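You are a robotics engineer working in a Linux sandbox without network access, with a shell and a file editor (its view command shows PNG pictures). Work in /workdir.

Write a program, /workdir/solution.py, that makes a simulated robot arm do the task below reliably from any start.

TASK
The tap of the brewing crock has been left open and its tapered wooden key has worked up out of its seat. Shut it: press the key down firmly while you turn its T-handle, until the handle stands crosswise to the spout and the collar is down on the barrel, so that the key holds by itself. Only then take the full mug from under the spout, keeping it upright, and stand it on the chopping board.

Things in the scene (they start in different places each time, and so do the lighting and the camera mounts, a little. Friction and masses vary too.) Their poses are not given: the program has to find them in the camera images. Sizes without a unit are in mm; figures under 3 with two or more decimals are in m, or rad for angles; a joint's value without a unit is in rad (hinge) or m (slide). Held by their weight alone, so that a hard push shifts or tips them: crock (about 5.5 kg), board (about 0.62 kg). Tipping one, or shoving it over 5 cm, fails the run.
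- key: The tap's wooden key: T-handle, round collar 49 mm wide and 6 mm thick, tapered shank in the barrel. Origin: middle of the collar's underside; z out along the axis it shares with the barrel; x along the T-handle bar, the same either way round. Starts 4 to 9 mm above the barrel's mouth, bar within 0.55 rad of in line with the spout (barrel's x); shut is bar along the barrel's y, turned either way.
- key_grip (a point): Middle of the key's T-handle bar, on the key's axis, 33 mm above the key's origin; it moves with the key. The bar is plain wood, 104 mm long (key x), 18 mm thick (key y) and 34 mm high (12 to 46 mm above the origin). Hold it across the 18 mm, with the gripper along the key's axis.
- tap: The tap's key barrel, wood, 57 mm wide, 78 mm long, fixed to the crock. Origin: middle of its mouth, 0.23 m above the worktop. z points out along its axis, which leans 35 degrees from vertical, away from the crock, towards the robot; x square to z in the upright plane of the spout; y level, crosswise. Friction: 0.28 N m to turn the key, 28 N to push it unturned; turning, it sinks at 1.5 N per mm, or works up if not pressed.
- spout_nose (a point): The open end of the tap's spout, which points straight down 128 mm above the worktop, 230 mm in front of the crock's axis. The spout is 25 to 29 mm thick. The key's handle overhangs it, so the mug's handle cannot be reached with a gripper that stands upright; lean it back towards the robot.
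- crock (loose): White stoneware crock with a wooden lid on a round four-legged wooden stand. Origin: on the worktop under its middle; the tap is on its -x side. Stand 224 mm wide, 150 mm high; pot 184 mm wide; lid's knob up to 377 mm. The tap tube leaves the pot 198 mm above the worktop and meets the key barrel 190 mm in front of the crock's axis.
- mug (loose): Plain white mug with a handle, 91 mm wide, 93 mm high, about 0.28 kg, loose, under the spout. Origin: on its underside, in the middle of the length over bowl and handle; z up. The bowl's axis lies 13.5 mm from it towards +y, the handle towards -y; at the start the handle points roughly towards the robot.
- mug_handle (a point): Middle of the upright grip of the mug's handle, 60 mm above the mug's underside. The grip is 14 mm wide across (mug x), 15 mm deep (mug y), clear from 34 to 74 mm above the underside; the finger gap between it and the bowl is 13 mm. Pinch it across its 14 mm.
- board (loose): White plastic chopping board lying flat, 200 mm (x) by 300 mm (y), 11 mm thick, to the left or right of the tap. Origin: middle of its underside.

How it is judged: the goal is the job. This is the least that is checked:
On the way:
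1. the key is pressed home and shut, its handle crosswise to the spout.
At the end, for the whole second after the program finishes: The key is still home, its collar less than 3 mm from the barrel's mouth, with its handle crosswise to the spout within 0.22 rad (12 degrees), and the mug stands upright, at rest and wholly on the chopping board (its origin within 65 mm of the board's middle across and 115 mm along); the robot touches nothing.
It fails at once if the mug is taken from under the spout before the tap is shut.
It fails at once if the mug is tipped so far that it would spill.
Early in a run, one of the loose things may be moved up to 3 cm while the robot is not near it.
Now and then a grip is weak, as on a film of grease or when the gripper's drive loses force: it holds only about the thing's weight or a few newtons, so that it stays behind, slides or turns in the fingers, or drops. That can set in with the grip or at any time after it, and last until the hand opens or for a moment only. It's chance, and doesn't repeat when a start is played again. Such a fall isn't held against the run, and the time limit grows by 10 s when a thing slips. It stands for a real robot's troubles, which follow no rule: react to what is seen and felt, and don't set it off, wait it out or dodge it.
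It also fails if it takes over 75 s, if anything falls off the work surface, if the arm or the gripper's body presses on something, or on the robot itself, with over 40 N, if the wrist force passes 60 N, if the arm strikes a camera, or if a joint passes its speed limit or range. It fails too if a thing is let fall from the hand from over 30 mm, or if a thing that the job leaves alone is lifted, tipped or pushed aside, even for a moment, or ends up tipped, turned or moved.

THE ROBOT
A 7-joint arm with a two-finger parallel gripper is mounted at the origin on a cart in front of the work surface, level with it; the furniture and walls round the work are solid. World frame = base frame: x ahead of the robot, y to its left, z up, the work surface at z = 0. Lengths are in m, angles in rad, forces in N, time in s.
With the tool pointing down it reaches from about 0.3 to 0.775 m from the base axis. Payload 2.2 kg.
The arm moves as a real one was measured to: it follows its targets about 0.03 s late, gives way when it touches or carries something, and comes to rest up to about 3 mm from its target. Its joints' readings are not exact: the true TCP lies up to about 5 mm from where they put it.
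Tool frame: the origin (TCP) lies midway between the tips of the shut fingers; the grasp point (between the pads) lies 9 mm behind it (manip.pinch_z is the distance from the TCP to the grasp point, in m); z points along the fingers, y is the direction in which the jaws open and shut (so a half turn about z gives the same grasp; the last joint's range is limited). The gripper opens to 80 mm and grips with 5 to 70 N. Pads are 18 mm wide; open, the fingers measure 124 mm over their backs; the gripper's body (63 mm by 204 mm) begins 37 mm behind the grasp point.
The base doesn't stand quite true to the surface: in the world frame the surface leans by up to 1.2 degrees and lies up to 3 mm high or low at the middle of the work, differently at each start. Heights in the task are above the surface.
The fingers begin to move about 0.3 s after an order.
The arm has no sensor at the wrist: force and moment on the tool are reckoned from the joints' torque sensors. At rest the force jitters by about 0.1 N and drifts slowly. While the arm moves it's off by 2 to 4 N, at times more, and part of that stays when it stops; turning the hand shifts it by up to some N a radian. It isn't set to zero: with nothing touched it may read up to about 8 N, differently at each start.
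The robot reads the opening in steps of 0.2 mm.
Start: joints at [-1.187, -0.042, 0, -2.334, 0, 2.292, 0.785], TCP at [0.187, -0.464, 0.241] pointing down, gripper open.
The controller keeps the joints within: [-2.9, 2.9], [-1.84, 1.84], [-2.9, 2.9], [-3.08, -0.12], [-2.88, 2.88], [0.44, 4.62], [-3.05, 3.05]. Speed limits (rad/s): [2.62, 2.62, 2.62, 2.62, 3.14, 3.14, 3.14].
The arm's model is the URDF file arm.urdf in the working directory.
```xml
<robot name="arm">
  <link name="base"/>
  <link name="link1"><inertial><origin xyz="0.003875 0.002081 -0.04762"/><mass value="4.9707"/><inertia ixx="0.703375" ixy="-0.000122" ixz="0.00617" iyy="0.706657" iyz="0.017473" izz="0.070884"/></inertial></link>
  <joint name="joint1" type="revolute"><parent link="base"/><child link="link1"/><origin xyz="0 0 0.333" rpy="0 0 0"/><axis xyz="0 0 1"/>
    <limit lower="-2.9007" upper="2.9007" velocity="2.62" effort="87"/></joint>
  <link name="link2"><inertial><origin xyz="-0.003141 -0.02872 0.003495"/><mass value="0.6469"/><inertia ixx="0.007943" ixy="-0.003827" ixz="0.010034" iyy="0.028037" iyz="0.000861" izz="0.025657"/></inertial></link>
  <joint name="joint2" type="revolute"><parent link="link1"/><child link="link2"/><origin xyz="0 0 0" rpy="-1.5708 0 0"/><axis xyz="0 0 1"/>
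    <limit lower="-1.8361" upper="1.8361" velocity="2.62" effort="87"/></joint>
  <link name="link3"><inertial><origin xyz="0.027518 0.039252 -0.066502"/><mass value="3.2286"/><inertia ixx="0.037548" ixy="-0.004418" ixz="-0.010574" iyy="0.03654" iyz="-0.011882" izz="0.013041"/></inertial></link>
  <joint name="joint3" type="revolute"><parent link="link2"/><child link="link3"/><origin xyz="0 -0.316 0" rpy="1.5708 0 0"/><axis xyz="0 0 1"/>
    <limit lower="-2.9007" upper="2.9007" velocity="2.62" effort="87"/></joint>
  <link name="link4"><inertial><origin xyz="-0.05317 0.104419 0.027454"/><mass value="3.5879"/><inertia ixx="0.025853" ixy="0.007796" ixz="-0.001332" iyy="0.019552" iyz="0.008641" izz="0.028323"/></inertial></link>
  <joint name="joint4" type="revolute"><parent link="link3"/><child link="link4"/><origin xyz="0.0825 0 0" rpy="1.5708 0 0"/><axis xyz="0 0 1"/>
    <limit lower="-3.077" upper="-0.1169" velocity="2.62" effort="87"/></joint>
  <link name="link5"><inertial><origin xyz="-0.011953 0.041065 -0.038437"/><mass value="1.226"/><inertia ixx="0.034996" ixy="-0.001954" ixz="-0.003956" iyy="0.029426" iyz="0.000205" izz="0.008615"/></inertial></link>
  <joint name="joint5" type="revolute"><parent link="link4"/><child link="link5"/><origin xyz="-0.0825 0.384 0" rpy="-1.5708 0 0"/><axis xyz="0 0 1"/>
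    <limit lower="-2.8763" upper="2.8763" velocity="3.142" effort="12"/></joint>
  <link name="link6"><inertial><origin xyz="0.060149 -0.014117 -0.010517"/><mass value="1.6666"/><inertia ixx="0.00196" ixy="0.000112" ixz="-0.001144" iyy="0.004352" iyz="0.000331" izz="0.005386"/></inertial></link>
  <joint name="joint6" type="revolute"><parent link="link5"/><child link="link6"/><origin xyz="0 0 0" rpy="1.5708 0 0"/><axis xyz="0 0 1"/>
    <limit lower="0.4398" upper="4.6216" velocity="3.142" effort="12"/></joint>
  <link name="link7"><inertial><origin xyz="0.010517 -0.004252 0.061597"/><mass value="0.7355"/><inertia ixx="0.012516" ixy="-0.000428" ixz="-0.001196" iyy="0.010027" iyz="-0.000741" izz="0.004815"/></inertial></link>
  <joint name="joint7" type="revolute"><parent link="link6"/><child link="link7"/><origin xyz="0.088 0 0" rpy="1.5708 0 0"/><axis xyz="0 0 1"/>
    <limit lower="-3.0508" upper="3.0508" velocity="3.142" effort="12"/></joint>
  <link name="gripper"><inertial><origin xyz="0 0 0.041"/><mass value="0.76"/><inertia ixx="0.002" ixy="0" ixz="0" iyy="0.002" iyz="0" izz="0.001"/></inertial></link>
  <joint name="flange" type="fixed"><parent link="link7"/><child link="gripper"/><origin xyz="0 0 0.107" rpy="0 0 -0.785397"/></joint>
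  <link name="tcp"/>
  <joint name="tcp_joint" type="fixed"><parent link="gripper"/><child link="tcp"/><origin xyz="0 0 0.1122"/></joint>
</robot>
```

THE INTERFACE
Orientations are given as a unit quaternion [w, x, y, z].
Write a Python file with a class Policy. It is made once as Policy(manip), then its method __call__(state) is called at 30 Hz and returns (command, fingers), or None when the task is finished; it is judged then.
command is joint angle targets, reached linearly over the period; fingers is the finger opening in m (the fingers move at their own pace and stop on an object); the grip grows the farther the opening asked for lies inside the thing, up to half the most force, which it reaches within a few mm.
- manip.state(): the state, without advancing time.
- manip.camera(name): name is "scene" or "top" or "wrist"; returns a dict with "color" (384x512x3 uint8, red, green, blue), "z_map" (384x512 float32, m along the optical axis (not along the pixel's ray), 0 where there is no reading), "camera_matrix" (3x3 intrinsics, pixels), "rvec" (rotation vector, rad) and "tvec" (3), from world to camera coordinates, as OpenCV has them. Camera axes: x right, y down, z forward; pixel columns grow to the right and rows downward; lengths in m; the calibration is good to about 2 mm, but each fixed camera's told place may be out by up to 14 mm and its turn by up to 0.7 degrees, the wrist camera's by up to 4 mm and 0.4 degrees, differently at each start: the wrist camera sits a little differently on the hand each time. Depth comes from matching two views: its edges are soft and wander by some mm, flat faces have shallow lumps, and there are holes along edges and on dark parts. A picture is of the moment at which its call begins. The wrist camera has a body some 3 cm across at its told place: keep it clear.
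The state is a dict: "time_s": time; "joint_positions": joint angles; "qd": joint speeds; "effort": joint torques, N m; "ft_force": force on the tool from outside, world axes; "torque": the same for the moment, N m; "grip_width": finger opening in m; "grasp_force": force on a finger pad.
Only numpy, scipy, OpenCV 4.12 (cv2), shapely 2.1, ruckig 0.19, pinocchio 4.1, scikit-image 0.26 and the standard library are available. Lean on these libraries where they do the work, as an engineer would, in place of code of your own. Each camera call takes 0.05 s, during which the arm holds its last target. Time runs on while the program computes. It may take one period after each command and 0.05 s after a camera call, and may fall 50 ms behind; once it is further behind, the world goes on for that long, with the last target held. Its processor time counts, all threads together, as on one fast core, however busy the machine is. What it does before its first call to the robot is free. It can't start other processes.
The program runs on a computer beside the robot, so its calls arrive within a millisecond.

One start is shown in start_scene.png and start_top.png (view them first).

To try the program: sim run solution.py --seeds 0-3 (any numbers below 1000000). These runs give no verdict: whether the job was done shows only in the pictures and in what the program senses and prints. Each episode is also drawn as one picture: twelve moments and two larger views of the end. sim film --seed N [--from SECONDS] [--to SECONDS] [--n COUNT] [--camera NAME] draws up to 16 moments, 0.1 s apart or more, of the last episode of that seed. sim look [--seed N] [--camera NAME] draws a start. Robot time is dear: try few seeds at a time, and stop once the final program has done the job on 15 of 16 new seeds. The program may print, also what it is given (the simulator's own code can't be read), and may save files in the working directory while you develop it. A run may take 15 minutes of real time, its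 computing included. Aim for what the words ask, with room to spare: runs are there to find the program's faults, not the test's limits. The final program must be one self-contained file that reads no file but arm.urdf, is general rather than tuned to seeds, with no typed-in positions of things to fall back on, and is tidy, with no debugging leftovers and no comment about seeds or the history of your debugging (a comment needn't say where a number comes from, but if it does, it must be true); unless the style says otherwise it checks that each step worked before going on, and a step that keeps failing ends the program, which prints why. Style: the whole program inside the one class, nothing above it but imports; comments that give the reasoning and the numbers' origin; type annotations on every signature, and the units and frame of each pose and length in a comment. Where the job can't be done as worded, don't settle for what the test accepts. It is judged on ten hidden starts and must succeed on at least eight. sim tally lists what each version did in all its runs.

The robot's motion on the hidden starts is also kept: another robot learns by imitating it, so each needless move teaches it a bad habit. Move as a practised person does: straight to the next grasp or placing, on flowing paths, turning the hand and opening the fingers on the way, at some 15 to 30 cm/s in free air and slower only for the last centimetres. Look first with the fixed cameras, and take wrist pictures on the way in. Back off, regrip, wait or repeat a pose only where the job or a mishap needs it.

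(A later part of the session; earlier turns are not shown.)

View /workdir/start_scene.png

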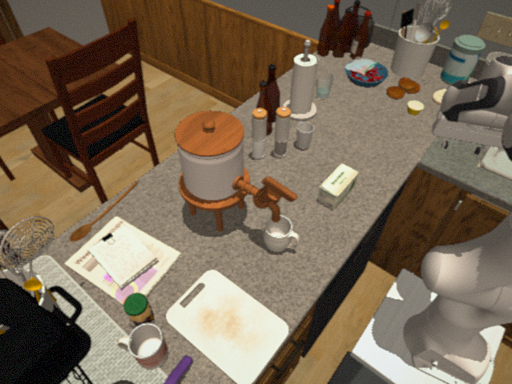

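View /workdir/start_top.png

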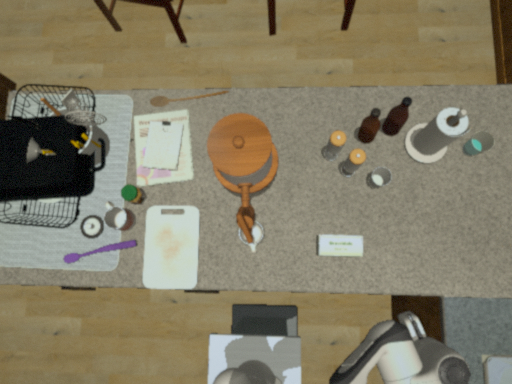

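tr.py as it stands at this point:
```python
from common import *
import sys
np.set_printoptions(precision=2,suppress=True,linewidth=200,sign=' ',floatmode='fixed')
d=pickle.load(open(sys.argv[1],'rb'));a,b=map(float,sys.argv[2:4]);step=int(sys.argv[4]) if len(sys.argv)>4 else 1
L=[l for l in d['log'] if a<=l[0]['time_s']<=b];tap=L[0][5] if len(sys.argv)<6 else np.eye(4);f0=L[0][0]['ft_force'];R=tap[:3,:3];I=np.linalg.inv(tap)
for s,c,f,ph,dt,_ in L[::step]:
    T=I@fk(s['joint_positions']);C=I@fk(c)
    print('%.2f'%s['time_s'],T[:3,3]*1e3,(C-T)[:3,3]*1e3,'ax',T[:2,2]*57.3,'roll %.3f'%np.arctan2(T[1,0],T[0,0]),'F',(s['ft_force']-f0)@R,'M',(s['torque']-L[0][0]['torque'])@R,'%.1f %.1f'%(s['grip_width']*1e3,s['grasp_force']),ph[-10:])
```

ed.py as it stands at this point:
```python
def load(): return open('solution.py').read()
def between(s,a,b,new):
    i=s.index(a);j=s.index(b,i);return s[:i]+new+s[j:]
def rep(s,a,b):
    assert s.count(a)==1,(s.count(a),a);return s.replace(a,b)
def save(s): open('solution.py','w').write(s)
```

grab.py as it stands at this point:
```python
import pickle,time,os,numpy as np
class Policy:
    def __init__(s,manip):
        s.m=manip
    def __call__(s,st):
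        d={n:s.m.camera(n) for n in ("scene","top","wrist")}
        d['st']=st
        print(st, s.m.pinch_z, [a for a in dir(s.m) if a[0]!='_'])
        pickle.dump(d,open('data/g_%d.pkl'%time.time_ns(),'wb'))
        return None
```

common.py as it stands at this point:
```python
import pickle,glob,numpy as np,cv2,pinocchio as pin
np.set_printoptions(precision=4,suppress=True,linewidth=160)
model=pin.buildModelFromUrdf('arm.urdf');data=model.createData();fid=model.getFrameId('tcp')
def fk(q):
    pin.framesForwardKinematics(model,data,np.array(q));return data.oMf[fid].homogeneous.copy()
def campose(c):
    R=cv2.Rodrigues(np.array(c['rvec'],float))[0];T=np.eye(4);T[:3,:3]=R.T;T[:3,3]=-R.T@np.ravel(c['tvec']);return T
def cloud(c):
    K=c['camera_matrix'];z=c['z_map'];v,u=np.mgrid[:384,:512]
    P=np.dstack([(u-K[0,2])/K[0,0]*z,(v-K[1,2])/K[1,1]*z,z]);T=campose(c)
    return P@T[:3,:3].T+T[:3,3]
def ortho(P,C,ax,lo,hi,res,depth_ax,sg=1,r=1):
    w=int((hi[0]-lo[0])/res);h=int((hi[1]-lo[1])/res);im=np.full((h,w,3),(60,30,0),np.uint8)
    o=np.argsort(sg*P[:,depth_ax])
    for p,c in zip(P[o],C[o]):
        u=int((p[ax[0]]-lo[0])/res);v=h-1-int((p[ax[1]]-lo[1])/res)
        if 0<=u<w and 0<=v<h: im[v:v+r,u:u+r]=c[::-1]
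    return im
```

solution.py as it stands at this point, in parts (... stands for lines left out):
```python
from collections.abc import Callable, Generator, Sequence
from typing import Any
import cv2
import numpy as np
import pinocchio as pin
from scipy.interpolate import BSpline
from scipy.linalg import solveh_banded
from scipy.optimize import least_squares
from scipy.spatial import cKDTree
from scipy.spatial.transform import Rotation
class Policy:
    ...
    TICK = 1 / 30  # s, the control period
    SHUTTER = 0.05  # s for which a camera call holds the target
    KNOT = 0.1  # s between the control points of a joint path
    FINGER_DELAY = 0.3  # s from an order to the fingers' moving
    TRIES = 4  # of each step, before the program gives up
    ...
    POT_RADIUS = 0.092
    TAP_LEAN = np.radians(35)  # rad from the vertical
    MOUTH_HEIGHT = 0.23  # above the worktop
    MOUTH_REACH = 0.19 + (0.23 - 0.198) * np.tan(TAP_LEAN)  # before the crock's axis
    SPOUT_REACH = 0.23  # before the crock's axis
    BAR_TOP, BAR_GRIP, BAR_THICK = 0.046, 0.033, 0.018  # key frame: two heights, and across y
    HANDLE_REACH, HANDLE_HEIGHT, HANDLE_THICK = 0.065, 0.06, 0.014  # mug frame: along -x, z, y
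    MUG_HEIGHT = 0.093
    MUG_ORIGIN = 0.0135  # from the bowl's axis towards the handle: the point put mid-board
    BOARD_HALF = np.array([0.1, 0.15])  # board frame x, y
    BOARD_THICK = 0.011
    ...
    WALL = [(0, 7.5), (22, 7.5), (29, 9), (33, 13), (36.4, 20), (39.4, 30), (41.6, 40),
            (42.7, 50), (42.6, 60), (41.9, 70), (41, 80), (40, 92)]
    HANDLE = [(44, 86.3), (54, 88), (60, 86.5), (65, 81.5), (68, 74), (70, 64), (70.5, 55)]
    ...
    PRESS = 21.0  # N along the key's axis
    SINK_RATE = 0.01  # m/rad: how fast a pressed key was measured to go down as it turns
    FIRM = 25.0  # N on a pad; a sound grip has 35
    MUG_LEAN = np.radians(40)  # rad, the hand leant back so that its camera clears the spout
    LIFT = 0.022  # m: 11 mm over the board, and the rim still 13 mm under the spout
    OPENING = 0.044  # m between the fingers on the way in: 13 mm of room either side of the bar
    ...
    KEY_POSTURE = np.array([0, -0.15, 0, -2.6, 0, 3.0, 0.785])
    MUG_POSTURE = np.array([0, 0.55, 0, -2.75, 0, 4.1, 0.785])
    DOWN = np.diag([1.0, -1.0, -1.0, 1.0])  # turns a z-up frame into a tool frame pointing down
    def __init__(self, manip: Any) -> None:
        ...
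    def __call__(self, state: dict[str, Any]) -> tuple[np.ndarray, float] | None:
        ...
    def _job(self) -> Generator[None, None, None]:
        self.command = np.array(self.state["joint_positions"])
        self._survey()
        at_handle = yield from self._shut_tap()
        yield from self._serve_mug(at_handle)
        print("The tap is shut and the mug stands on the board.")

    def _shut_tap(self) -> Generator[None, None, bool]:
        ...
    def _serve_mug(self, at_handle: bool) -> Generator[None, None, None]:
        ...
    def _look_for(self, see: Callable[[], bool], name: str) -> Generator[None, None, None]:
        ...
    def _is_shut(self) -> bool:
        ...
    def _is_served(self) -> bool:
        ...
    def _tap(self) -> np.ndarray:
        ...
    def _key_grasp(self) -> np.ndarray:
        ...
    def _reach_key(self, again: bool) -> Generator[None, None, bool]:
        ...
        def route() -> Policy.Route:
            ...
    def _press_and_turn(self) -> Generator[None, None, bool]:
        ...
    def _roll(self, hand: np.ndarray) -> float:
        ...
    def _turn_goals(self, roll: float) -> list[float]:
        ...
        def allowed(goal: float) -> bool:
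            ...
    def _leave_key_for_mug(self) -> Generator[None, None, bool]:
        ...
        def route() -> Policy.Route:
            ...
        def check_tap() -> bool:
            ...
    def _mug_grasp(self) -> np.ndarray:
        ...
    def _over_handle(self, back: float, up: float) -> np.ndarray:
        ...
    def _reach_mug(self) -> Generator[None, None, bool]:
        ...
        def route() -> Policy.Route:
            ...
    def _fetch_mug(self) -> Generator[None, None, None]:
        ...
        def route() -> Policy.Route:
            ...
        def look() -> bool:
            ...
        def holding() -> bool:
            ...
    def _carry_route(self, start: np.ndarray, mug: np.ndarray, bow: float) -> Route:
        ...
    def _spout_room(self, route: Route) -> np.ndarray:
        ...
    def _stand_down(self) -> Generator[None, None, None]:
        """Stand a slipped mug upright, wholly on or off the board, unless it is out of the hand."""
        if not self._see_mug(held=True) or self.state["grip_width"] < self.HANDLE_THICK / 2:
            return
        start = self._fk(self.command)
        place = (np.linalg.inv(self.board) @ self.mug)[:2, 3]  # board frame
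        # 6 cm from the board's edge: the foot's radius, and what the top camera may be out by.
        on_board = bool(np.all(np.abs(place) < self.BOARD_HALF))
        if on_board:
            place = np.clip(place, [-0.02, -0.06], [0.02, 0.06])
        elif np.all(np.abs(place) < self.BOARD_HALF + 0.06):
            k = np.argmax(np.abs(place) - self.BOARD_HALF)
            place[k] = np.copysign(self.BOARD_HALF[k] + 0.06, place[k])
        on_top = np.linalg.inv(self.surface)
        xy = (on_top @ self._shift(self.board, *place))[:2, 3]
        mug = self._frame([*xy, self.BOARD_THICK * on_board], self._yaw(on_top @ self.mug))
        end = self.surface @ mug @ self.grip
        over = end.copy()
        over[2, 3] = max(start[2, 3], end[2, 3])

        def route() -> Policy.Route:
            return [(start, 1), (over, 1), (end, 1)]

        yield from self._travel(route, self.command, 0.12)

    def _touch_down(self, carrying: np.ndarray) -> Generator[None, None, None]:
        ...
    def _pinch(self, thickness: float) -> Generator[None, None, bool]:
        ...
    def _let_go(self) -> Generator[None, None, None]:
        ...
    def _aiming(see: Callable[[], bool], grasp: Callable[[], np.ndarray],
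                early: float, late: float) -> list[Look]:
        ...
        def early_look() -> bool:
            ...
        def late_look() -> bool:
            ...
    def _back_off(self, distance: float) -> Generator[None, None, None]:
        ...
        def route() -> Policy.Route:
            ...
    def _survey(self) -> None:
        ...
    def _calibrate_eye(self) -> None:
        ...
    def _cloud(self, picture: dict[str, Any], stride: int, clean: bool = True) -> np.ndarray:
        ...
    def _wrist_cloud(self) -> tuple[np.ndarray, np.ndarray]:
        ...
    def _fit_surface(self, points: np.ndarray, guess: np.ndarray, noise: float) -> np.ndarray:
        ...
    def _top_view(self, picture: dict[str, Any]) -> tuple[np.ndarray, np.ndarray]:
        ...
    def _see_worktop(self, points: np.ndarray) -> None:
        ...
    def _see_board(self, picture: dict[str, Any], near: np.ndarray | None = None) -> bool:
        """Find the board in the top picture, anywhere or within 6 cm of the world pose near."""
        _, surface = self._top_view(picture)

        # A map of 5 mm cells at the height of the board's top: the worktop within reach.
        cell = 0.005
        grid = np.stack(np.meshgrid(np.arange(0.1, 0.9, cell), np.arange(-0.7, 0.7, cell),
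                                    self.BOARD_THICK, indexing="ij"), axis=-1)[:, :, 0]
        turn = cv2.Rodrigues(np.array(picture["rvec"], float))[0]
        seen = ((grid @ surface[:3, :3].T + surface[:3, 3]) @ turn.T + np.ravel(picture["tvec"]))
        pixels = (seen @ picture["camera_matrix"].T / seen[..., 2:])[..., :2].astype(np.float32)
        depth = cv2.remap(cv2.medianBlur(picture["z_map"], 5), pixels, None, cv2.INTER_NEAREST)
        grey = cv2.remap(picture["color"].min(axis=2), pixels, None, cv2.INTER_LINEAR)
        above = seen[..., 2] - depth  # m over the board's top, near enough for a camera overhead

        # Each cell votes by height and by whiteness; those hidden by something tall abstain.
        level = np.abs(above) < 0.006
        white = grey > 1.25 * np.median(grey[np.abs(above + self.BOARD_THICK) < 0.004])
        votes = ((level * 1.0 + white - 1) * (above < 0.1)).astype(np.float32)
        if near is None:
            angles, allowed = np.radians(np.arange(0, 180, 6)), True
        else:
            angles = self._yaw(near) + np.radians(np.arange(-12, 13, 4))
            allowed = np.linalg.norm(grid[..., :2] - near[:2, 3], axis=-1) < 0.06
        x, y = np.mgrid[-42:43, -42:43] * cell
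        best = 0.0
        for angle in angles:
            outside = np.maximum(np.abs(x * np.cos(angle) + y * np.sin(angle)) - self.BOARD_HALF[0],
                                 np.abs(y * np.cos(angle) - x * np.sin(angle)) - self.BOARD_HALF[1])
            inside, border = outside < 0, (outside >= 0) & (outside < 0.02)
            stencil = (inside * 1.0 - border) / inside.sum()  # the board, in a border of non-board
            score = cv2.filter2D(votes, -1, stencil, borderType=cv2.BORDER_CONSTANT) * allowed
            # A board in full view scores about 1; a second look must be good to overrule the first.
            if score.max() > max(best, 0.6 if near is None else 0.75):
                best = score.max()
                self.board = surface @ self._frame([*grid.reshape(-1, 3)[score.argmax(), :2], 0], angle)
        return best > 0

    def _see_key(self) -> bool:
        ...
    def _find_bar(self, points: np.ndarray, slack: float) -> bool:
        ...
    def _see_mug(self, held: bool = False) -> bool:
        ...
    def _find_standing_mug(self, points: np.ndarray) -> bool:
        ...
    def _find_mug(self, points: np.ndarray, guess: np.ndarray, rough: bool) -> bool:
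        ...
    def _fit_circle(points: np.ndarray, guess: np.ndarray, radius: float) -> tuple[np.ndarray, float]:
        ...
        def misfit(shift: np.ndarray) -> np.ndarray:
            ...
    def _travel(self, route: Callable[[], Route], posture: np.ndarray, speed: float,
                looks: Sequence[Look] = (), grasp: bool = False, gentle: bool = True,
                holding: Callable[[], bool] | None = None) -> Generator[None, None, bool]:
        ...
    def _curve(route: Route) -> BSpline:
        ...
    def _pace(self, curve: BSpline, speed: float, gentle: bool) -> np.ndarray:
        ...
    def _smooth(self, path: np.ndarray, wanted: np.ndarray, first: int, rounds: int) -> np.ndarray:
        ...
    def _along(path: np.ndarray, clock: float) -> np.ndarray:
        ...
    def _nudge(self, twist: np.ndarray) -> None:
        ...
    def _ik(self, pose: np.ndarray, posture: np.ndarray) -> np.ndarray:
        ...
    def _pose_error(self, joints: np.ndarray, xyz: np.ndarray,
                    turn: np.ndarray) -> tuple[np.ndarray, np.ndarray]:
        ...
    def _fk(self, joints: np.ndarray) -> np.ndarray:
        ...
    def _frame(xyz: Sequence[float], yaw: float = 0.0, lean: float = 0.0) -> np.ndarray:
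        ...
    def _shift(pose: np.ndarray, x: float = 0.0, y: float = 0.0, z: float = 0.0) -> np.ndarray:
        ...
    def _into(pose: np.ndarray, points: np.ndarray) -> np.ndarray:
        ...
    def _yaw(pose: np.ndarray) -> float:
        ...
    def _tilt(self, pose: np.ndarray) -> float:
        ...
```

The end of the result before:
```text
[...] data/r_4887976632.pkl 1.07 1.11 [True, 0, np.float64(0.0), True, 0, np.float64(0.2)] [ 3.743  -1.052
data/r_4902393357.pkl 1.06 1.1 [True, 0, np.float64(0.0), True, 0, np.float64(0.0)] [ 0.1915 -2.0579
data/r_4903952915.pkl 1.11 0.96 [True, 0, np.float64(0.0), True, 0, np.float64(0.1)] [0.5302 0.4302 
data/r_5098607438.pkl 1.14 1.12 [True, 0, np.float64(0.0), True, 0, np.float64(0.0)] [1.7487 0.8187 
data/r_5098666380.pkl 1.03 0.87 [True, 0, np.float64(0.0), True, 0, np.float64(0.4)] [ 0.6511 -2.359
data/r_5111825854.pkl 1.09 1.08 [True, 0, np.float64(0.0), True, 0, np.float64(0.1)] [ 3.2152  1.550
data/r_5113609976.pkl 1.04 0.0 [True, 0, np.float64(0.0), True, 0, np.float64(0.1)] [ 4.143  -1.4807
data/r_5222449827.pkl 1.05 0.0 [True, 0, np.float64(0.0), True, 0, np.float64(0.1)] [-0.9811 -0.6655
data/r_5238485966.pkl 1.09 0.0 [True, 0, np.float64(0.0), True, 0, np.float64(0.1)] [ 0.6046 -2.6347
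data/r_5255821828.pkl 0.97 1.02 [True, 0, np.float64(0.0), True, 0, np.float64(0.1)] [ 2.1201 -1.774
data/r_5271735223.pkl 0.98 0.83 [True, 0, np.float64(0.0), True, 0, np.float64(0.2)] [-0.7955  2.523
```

```bash
cd /workdir; cat >> dev.py <<'E'
    def _see_board(s,p,near=None):
        r=super()._see_board(p,near);print(s.t(),' board',r,s.board[:2,3]);return r
E
sim run dev.py --seeds 9,13,15 > log.txt; grep -v "> _" log.txt | cut -c1-130
```

```text
seed 9: ran (15.44 s, 0.07 s of it while the program computed)
  peaks (forces smoothed over 0.04 s; joint_speed as a share of its limit): {'wrist_N': 28.21, 'joint_speed': 0.65}
  printed:
    data/r_5563143303.pkl
    0.00  board True [ 0.465 -0.29 ]
    2.64  key True [ 3.064 -0.066  8.383] ang 0.187 crock [ 0.772 -0.016] 0.126 mugyaw 0.13 tube 210.0
    2.92  key True [ 3.437 -0.003  8.477] ang 0.185 crock [ 0.773 -0.015] 0.127 mugyaw 0.13 tube 209.7
    5.74  board True [ 0.485 -0.28 ]
    7.22  key True [ 1.544 -0.003  1.814] ang 1.547 crock [ 0.773 -0.015] 0.128 mugyaw 0.55 tube 209.6
    8.44  mug True [544.109 -36.059   0.289] yaw 0.544 tilt 0.000 grip [0. 0. 0.] [0. 0. 1.] onboard [ 0.25  -0.025]
    8.76  mug True [544.773 -35.979  -0.332] yaw 0.544 tilt 0.000 grip [0. 0. 0.] [0. 0. 1.] onboard [ 0.25  -0.025]
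    9.68  board True [ 0.48 -0.28]
    9.93  mug True [544.825 -35.641  -0.426] yaw 0.558 tilt 0.000 grip [0. 0. 0.] [0. 0. 1.] onboard [ 0.251 -0.03 ]
    The mug slipped: standing it down.
    14.09  mug True [ 491.717 -283.183   10.514] yaw -0.205 tilt 0.000 grip [-60.001   0.48   53.644] [ 0.649  0.004 -0.761] onboa
    The tap is shut and the mug stands on the board.
    14.09 > 
seed 13: ran (14.95 s, 0.07 s of it while the program computed)
  peaks (forces smoothed over 0.04 s; joint_speed as a share of its limit): {'wrist_N': 29.75, 'joint_speed': 0.55}
  printed:
    data/r_5563339247.pkl
    0.00  board True [0.48  0.315]
    2.73  key True [2.022 0.005 8.466] ang -0.348 crock [0.771 0.036] -0.099 mugyaw -0.10 tube 210.1
    3.05  key True [2.576 0.001 8.605] ang -0.348 crock [0.771 0.036] -0.100 mugyaw -0.10 tube 210.0
    6.23  board True [0.475 0.29 ]
    7.58  key True [1.679 0.027 2.025] ang 1.562 crock [0.772 0.038] -0.107 mugyaw -0.62 tube 210.0
    8.67  mug True [532.656  66.931   0.515] yaw -0.597 tilt 0.000 grip [0. 0. 0.] [0. 0. 1.] onboard [-0.228 -0.034]
    8.95  mug True [532.588  67.386   0.084] yaw -0.593 tilt 0.000 grip [0. 0. 0.] [0. 0. 1.] onboard [-0.228 -0.034]
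    9.87  board False [0.475 0.29 ]
    10.12  mug True [532.484  66.931  -0.252] yaw -0.594 tilt 0.000 grip [0. 0. 0.] [0. 0. 1.] onboard [-0.228 -0.034]
    13.60  mug True [487.468 292.178  10.695] yaw 0.203 tilt 0.000 grip [-59.601   0.466  53.97 ] [ 0.656  0.004 -0.755] onboard [
    The tap is shut and the mug stands on the board.
    13.60 > 
seed 15: ran (15.17 s, 0.07 s of it while the program computed)
  peaks (forces smoothed over 0.04 s; joint_speed as a share of its limit): {'wrist_N': 30.18, 'joint_speed': 0.57}
  printed:
    data/r_5563143303.pkl
    0.00  board True [0.455 0.315]
    2.84  key True [ 2.618 -0.015  7.458] ang -0.254 crock [0.757 0.036] -0.191 mugyaw -0.19 tube 209.6
    3.12  key True [2.57  0.006 7.545] ang -0.246 crock [0.758 0.035] -0.192 mugyaw -0.19 tube 209.4
    6.28  board True [0.46 0.34]
    7.62  key True [1.564 0.037 0.883] ang 1.560 crock [0.757 0.034] -0.203 mugyaw -0.36 tube 209.2
    8.51  mug True [530.778  76.246  -1.08 ] yaw -0.340 tilt 0.000 grip [0. 0. 0.] [0. 0. 1.] onboard [-0.27  -0.043]
    8.82  mug True [531.774  76.175  -0.518] yaw -0.349 tilt 0.000 grip [0. 0. 0.] [0. 0. 1.] onboard [-0.27  -0.044]
    9.74  board True [0.46  0.345]
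    9.99  mug True [532.395  75.369  -1.417] yaw -0.351 tilt 0.000 grip [0. 0. 0.] [0. 0. 1.] onboard [-0.278 -0.024]
    13.82  mug True [470.8   348.663   8.937] yaw 0.350 tilt 0.000 grip [-60.247   0.263  53.38 ] [ 0.654 -0.002 -0.757] onboard [
    The tap is shut and the mug stands on the board.
    13.82 > 
seed 9 drawn, picture: /workdir/pics/film_37_9.png
seed 13 drawn, picture: /workdir/pics/film_37_13.png
seed 15 drawn, picture: /workdir/pics/film_37_15.png
3 run
```

```bash
cd /workdir; sed -n 1,32p log.txt | tail -14 | cut -c1-120; python tr.py data/r_5563143303.pkl 10.0 13.4 3 w | cut -c1-6,80-200
```

```text
    9.93  mug True [544.825 -35.641  -0.426] yaw 0.558 tilt 0.000 grip [0. 0. 0.] [0. 0. 1.] onboard [ 0.251 -0.03 ]
    9.93 > _serve_mug/_fetch_mug/_travel
    The mug slipped: standing it down.
    12.31 > _serve_mug/_fetch_mug/_stand_down/_travel
    12.89 > _serve_mug/_let_go
    13.26 > _serve_mug/_back_off/_travel
    14.09  mug True [ 491.717 -283.183   10.514] yaw -0.205 tilt 0.000 grip [-60.001   0.48   53.644] [ 0.649  0.004 -0.
    The tap is shut and the mug stands on the board.
    14.09 > 
seed 13: ran (14.95 s, 0.07 s of it while the program computed)
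  peaks (forces smoothed over 0.04 s; joint_speed as a share of its limit): {'wrist_N': 29.75, 'joint_speed': 0.55}
  printed:
    data/r_5563339247.pkl
    0.00  board True [0.48  0.315]
10.01 F [ 0.00  0.00  0.00] M [ 0.00  0.00  0.00] 13.0 35.0 ug/_travel
10.11 F [ 0.22 -0.02 -0.19] M [-0.01  0.02  0.01] 13.0 35.0 ug/_travel
10.21 F [ 0.80  0.35 -3.44] M [-0.32  0.37 -0.03] 13.0 35.0 ug/_travel
10.36 F [ 1.95  1.35 -4.37] M [-0.16  0.07  0.10] 13.0 35.0 ug/_travel
10.46 F [ 1.46  2.42 -2.37] M [-0.09  0.08 -0.15] 13.0 35.0 ug/_travel
10.56 42 F [ 1.41  3.70 -2.61] M [ 0.17  0.30  0.24] 13.0 35.0 ug/_travel
10.71 57 F [ 1.56  0.99 -3.18] M [ 0.02  0.35  0.01] 13.0 35.0 ug/_travel
10.81 00 F [ 1.26  1.03 -2.70] M [ 0.02  0.42 -0.08] 13.0 35.0 ug/_travel
10.91 0.237 F [ 2.17  2.88 -2.77] M [ 0.43  0.37  0.35] 13.0 35.0 ug/_travel
11.06 50 F [ 2.15  0.78 -4.21] M [ 0.25  0.39  0.08] 13.0 35.0 ug/_travel
11.16 89 F [ 0.16  0.68 -2.83] M [ 0.34  0.51  0.11] 13.0 35.0 ug/_travel
11.26 27 F [ 2.31  0.27 -2.58] M [ 0.47  0.49  0.07] 13.0 35.0 ug/_travel
11.36 .035 F [ 2.98  2.82 -3.65] M [ 0.71  0.33  0.26] 13.0 35.0 ug/_travel
11.51 9 F [ 2.60  0.50 -3.69] M [ 0.59  0.39  0.09] 13.0 35.0 ug/_travel
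11.61 2 F [ 2.42 -0.67 -2.84] M [ 0.61  0.43  0.10] 13.0 35.0 ug/_travel
11.71 0 F [ 2.00 -0.09 -3.80] M [ 0.62  0.36  0.15] 13.0 35.0 ug/_travel
11.81 3 F [ 1.83  0.32 -3.79] M [ 0.64  0.34  0.13] 13.0 35.0 ug/_travel
11.91 9 F [ 1.73 -1.44 -3.53] M [ 0.66  0.37  0.27] 13.0 35.0 ug/_travel
12.01 8 F [ 2.56 -1.54 -4.23] M [ 0.63  0.34  0.20] 13.0 35.0 ug/_travel
12.11 3 F [ 1.41 -0.94 -2.48] M [ 0.62  0.08  0.27] 13.0 35.0 ug/_travel
12.21 5 F [ 1.88 -0.25  0.05] M [ 0.63 -0.14  0.23] 13.3 16.8 ug/_travel
12.31 5 F [ 2.57 -0.14 -0.89] M [ 0.65 -0.06  0.20] 13.3 16.7 wn/_travel
12.46 5 F [ 2.54 -0.06 -0.89] M [ 0.65 -0.05  0.21] 13.3 16.7 wn/_travel
12.56 5 F [ 2.55 -0.07 -0.94] M [ 0.65 -0.06  0.20] 13.3 16.7 wn/_travel
12.66 6 F [ 2.76 -0.17 -0.75] M [ 0.66 -0.11  0.24] 13.3 16.7 wn/_travel
12.76 8 F [ 3.09 -0.51 -0.67] M [ 0.62 -0.17  0.24] 13.0 35.0 wn/_travel
12.86 8 F [ 3.07 -0.56 -0.76] M [ 0.64 -0.18  0.29] 13.0 35.0 wn/_travel
12.96 8 F [ 3.10 -0.45 -0.29] M [ 0.63 -0.15  0.28] 13.0 35.0 ug/_let_go
13.06 8 F [ 2.95 -0.71 -0.46] M [ 0.61 -0.15  0.27] 13.0 35.0 ug/_let_go
13.16 8 F [ 2.85 -0.65 -0.38] M [ 0.63 -0.15  0.27] 13.0 35.0 ug/_let_go
13.26 8 F [ 2.64 -1.04 -0.50] M [ 0.61 -0.12  0.22] 16.5 0.0 ff/_travel
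13.36 8 F [ 2.34 -0.88 -0.70] M [ 0.63 -0.10  0.24] 25.6 0.0 ff/_travel
```

```bash
cd /workdir; python - <<'E'
from ed import *
s=load()
s=rep(s,"        over = end.copy()\n","""        if np.linalg.norm((end - start)[:3, 3]) < 0.003 and self._tilt(self.mug) < 0.04:
            return  # as good as down already
        over = end.copy()
""")
s=rep(s,'''        print("The tap is shut and the mug stands on the board.")''','''        across, along, _ = 1000 * self._into(self.board, self.mug[:3, 3])  # mm, board frame
        print(f"The tap is shut, its collar {1000 * self.gap:.1f} mm from the mouth and its handle "
              f"{90 - np.degrees(abs(self.bar_angle)):.1f} degrees from crosswise. The mug stands on the "
              f"board, {across:.0f} mm across and {along:.0f} mm along from the middle.")''')
save(s)
E
sim run solution.py --seeds 100-107 | grep -v printed
```

```text
seed 100: ran (15.08 s, 0.08 s of it while the program computed)
  peaks (forces smoothed over 0.04 s; joint_speed as a share of its limit): {'wrist_N': 30.65, 'joint_speed': 0.55}
    The tap is shut, its collar -0.2 mm from the mouth and its handle 0.8 degrees from crosswise. The mug stands on the board, -3 mm across and -13 mm along from the middle.
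seed 101: ran (14.51 s, 0.07 s of it while the program computed)
  peaks (forces smoothed over 0.04 s; joint_speed as a share of its limit): {'wrist_N': 30.93, 'joint_speed': 0.49}
    The tap is shut, its collar -0.3 mm from the mouth and its handle 0.4 degrees from crosswise. The mug stands on the board, -7 mm across and -11 mm along from the middle.
seed 102: ran (14.35 s, 0.08 s of it while the program computed)
  peaks (forces smoothed over 0.04 s; joint_speed as a share of its limit): {'wrist_N': 35.61, 'joint_speed': 0.67}
    The tap is shut, its collar 0.0 mm from the mouth and its handle 0.5 degrees from crosswise. The mug stands on the board, 5 mm across and -12 mm along from the middle.
seed 103: ran (14.64 s, 0.07 s of it while the program computed)
  peaks (forces smoothed over 0.04 s; joint_speed as a share of its limit): {'wrist_N': 31.47, 'joint_speed': 0.57}
    The tap is shut, its collar 0.2 mm from the mouth and its handle 0.1 degrees from crosswise. The mug stands on the board, 4 mm across and -12 mm along from the middle.
seed 104: ran (18.9 s, 0.07 s of it while the program computed)
  peaks (forces smoothed over 0.04 s; joint_speed as a share of its limit): {'wrist_N': 28.02, 'joint_speed': 0.51}
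    The mug slipped: standing it down.
    The mug is not on the board yet: taking it again.
    The tap is shut, its collar -0.1 mm from the mouth and its handle 0.6 degrees from crosswise. The mug stands on the board, -7 mm across and -12 mm along from the middle.
seed 105: ran (14.88 s, 0.08 s of it while the program computed)
  peaks (forces smoothed over 0.04 s; joint_speed as a share of its limit): {'wrist_N': 33.4, 'joint_speed': 0.68}
    The tap is shut, its collar 0.1 mm from the mouth and its handle 0.5 degrees from crosswise. The mug stands on the board, 4 mm across and -12 mm along from the middle.
seed 106: ran (14.28 s, 0.08 s of it while the program computed)
  peaks (forces smoothed over 0.04 s; joint_speed as a share of its limit): {'wrist_N': 32.56, 'joint_speed': 0.47}
    The tap is shut, its collar -0.3 mm from the mouth and its handle 0.3 degrees from crosswise. The mug stands on the board, -5 mm across and -13 mm along from the middle.
seed 107: ran (14.71 s, 0.07 s of it while the program computed)
  peaks (forces smoothed over 0.04 s; joint_speed as a share of its limit): {'wrist_N': 32.55, 'joint_speed': 0.55}
    The tap is shut, its collar -0.0 mm from the mouth and its handle 0.5 degrees from crosswise. The mug stands on the board, -2 mm across and -13 mm along from the middle.
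seed 100 drawn, picture: /workdir/pics/film_45_100.png
seed 101 drawn, picture: /workdir/pics/film_45_101.png
seed 102 drawn, picture: /workdir/pics/film_45_102.png
seed 103 drawn, picture: /workdir/pics/film_45_103.png
seed 104 drawn, picture: /workdir/pics/film_45_104.png
seed 105 drawn, picture: /workdir/pics/film_45_105.png
seed 106 drawn, picture: /workdir/pics/film_45_106.png
seed 107 drawn, picture: /workdir/pics/film_45_107.png
8 run
```

```bash
cd /workdir; sim run solution.py --seeds 108-115 | grep -v "printed\|drawn"; python - <<'E'
import cv2,glob,numpy as np
for name,r in(('a',range(100,108)),('b',range(108,116))):
    ims=[]
    for s in r:
        im=cv2.imread(sorted(glob.glob(f'pics/film_*_{s}.png'))[-1])
        first=cv2.resize(im[:225,:300],(400,300));last=cv2.resize(im[450:675,900:],(400,300))
        ims.append(np.hstack([cv2.resize(im[675:,:600],(400,300)),cv2.resize(im[760:1030,700:1120],(467,300))]))
    cv2.imwrite(name+'.png',np.vstack([np.hstack(ims[i:i+2]) for i in range(0,8,2)]))
E
```

View /workdir/a.png

View /workdir/b.png

```text
seed 108: ran (14.47 s, 0.09 s of it while the program computed)
  peaks (forces smoothed over 0.04 s; joint_speed as a share of its limit): {'wrist_N': 33.82, 'joint_speed': 0.67}
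    The tap is shut, its collar -0.0 mm from the mouth and its handle 0.4 degrees from crosswise. The mug stands on the board, 5 mm across and -11 mm along from the middle.
seed 109: ran (15.42 s, 0.09 s of it while the program computed)
  peaks (forces smoothed over 0.04 s; joint_speed as a share of its limit): {'wrist_N': 32.35, 'joint_speed': 0.5}
    The tap is shut, its collar 0.0 mm from the mouth and its handle 0.2 degrees from crosswise. The mug stands on the board, -6 mm across and -12 mm along from the middle.
seed 110: ran (14.77 s, 0.07 s of it while the program computed)
  peaks (forces smoothed over 0.04 s; joint_speed as a share of its limit): {'wrist_N': 32.74, 'joint_speed': 0.68}
    The tap is shut, its collar -0.3 mm from the mouth and its handle 0.6 degrees from crosswise. The mug stands on the board, -4 mm across and -12 mm along from the middle.
seed 111: ran (14.61 s, 0.07 s of it while the program computed)
  peaks (forces smoothed over 0.04 s; joint_speed as a share of its limit): {'wrist_N': 25.76, 'joint_speed': 0.66}
    The tap is shut, its collar 0.1 mm from the mouth and its handle 1.0 degrees from crosswise. The mug stands on the board, -5 mm across and -12 mm along from the middle.
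seed 112: ran (14.69 s, 0.07 s of it while the program computed)
  peaks (forces smoothed over 0.04 s; joint_speed as a share of its limit): {'wrist_N': 30.62, 'joint_speed': 0.6}
    The tap is shut, its collar -0.1 mm from the mouth and its handle 0.8 degrees from crosswise. The mug stands on the board, 2 mm across and -12 mm along from the middle.
seed 113: ran (14.81 s, 0.11 s of it while the program computed)
  peaks (forces smoothed over 0.04 s; joint_speed as a share of its limit): {'wrist_N': 35.22, 'joint_speed': 0.66}
    The tap is shut, its collar 0.1 mm from the mouth and its handle 1.0 degrees from crosswise. The mug stands on the board, 2 mm across and -14 mm along from the middle.
seed 114: ran (14.15 s, 0.08 s of it while the program computed)
  peaks (forces smoothed over 0.04 s; joint_speed as a share of its limit): {'wrist_N': 27.15, 'joint_speed': 0.47}
    The tap is shut, its collar 0.1 mm from the mouth and its handle 0.6 degrees from crosswise. The mug stands on the board, 6 mm across and -12 mm along from the middle.
seed 115: ran (14.77 s, 0.07 s of it while the program computed)
  peaks (forces smoothed over 0.04 s; joint_speed as a share of its limit): {'wrist_N': 31.93, 'joint_speed': 0.65}
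    The tap is shut, its collar 0.6 mm from the mouth and its handle 0.8 degrees from crosswise. The mug stands on the board, -4 mm across and -13 mm along from the middle.
8 run
```

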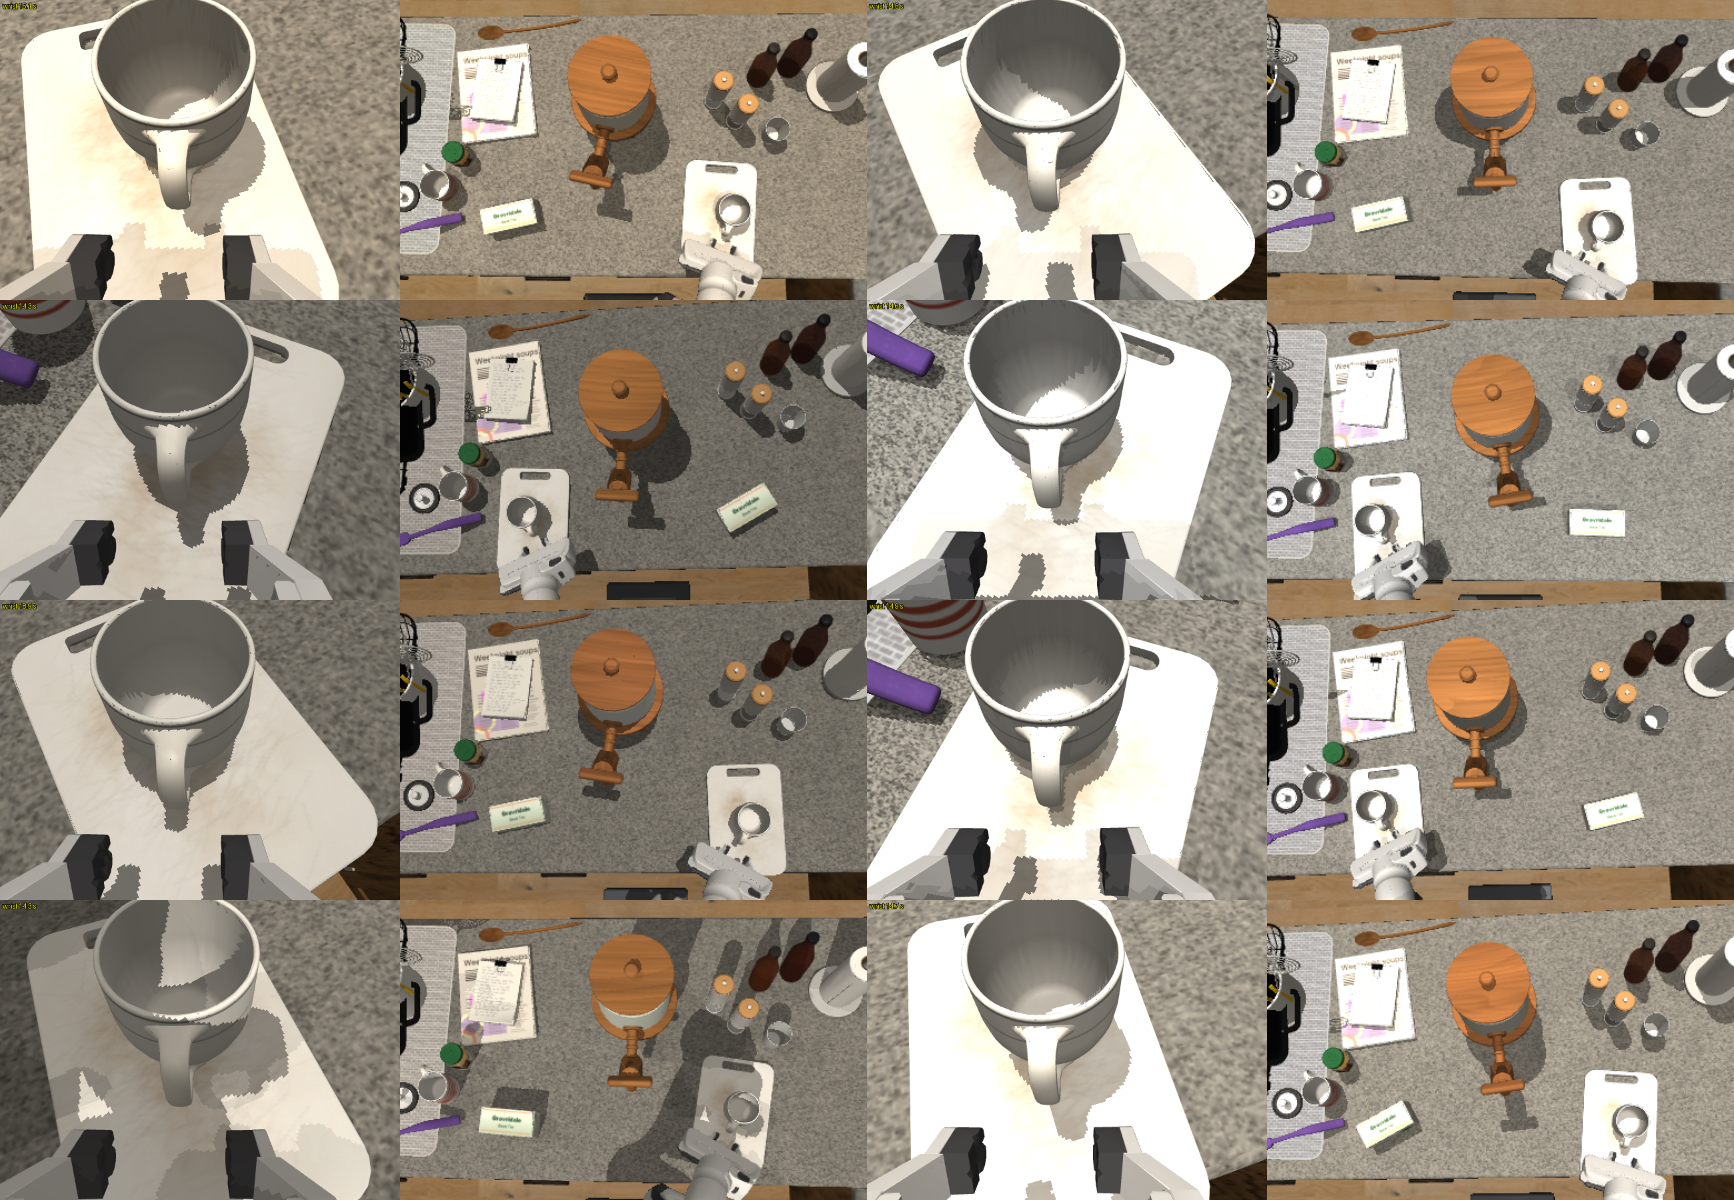

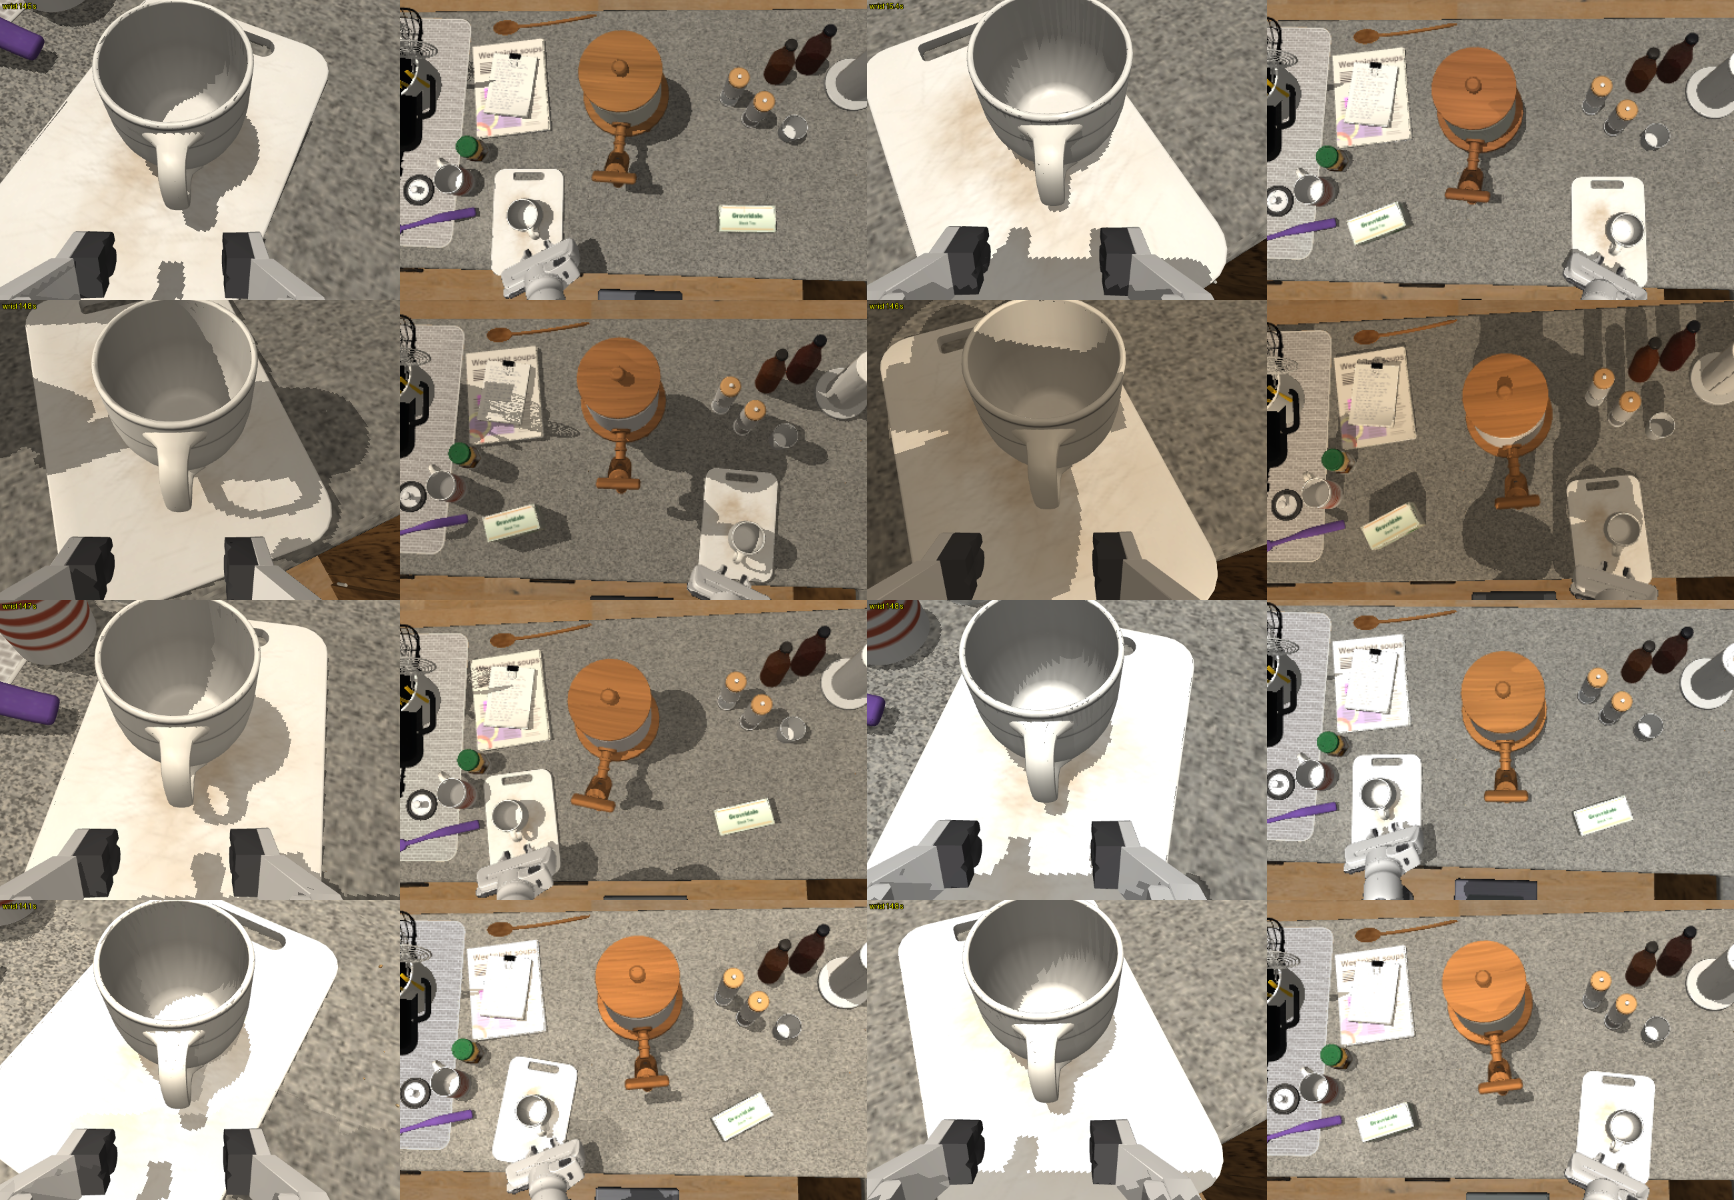

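```bash
cd /workdir; mkdir -p old; mv data/g_* old/; sim run grab.py --seeds 106,110,111,200-216 >/dev/null; cat > off4.py <<'E'
from common import *
src=open('solution.py').read().replace("        return best > 0\n","        self.best=best;self.votes=votes;self.level=level\n        return best > 0\n").replace("0.6 if near is None","0.01 if near is None");ns={};exec(src,ns);Policy=ns['Policy']
class M:
    pinch_z=.0088
    def camera(s,n): return s.p[n]
out=[]
for f in sorted(glob.glob('data/g_*')):
    d=pickle.load(open(f,'rb'));m=M();p=Policy(m);m.p=d;p.state=d['st'];p._survey();out.append((p.best,d['top']['color'],p.votes));print(round(p.best,2),p.board[:2,3],p.crock[:2,3],round(p._yaw(p.crock),2),round(p.bar_angle,2))
out.sort(key=lambda o:o[0])
cv2.imwrite('a.png',np.vstack([np.hstack([o[1][...,::-1] for o in out[:3]]),np.hstack([cv2.resize(np.dstack([(o[2][::-1,::-1]*127+128).astype(np.uint8)]*3),(512,293)) for o in out[:3]])]))
E
python off4.py
```

View /workdir/a.png

```text
0.97 [ 0.425 -0.3  ] [ 0.7408 -0.0034] 0.01 0.15
1.09 [ 0.45  -0.315] [ 0.7243 -0.0515] 0.06 0.05
0.88 [ 0.465 -0.315] [ 0.7694 -0.0547] -0.01 -0.04
1.13 [ 0.4449 -0.305 ] [0.7458 0.0031] -0.13 -0.04
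1.12 [ 0.47 -0.31] [ 0.7447 -0.0109] 0.11 -0.15
1.13 [0.47   0.3199] [0.7718 0.0129] 0.04 -0.22
0.9 [0.485 0.295] [0.7592 0.0192] -0.12 -0.27
1.04 [0.46 0.33] [0.755  0.0072] -0.12 -0.39
0.94 [0.46 0.31] [ 0.7686 -0.0258] -0.12 -0.22
1.01 [0.455 0.305] [ 0.7605 -0.0148] -0.07 0.05
1.07 [ 0.45  -0.305] [0.7717 0.0142] 0.02 0.0
0.99 [0.4499 0.305 ] [ 0.7191 -0.0065] 0.05 0.17
1.04 [ 0.45 -0.32] [ 0.733 -0.012] -0.24 0.0
1.06 [ 0.47   -0.3199] [ 0.7562 -0.0093] 0.06 -0.01
1.11 [ 0.4649 -0.3   ] [ 0.7508 -0.0242] 0.11 0.25
1.03 [0.44  0.295] [ 0.7333 -0.0208] 0.05 0.42
1.03 [0.445 0.295] [0.7436 0.0272] -0.04 -0.17
1.05 [0.4549 0.295 ] [ 0.715  -0.0184] 0.18 -0.07
1.16 [ 0.4499 -0.295 ] [ 0.7645 -0.0435] 0.14 -0.37
1.09 [0.45 0.3 ] [0.764  0.0298] 0.05 0.01
```

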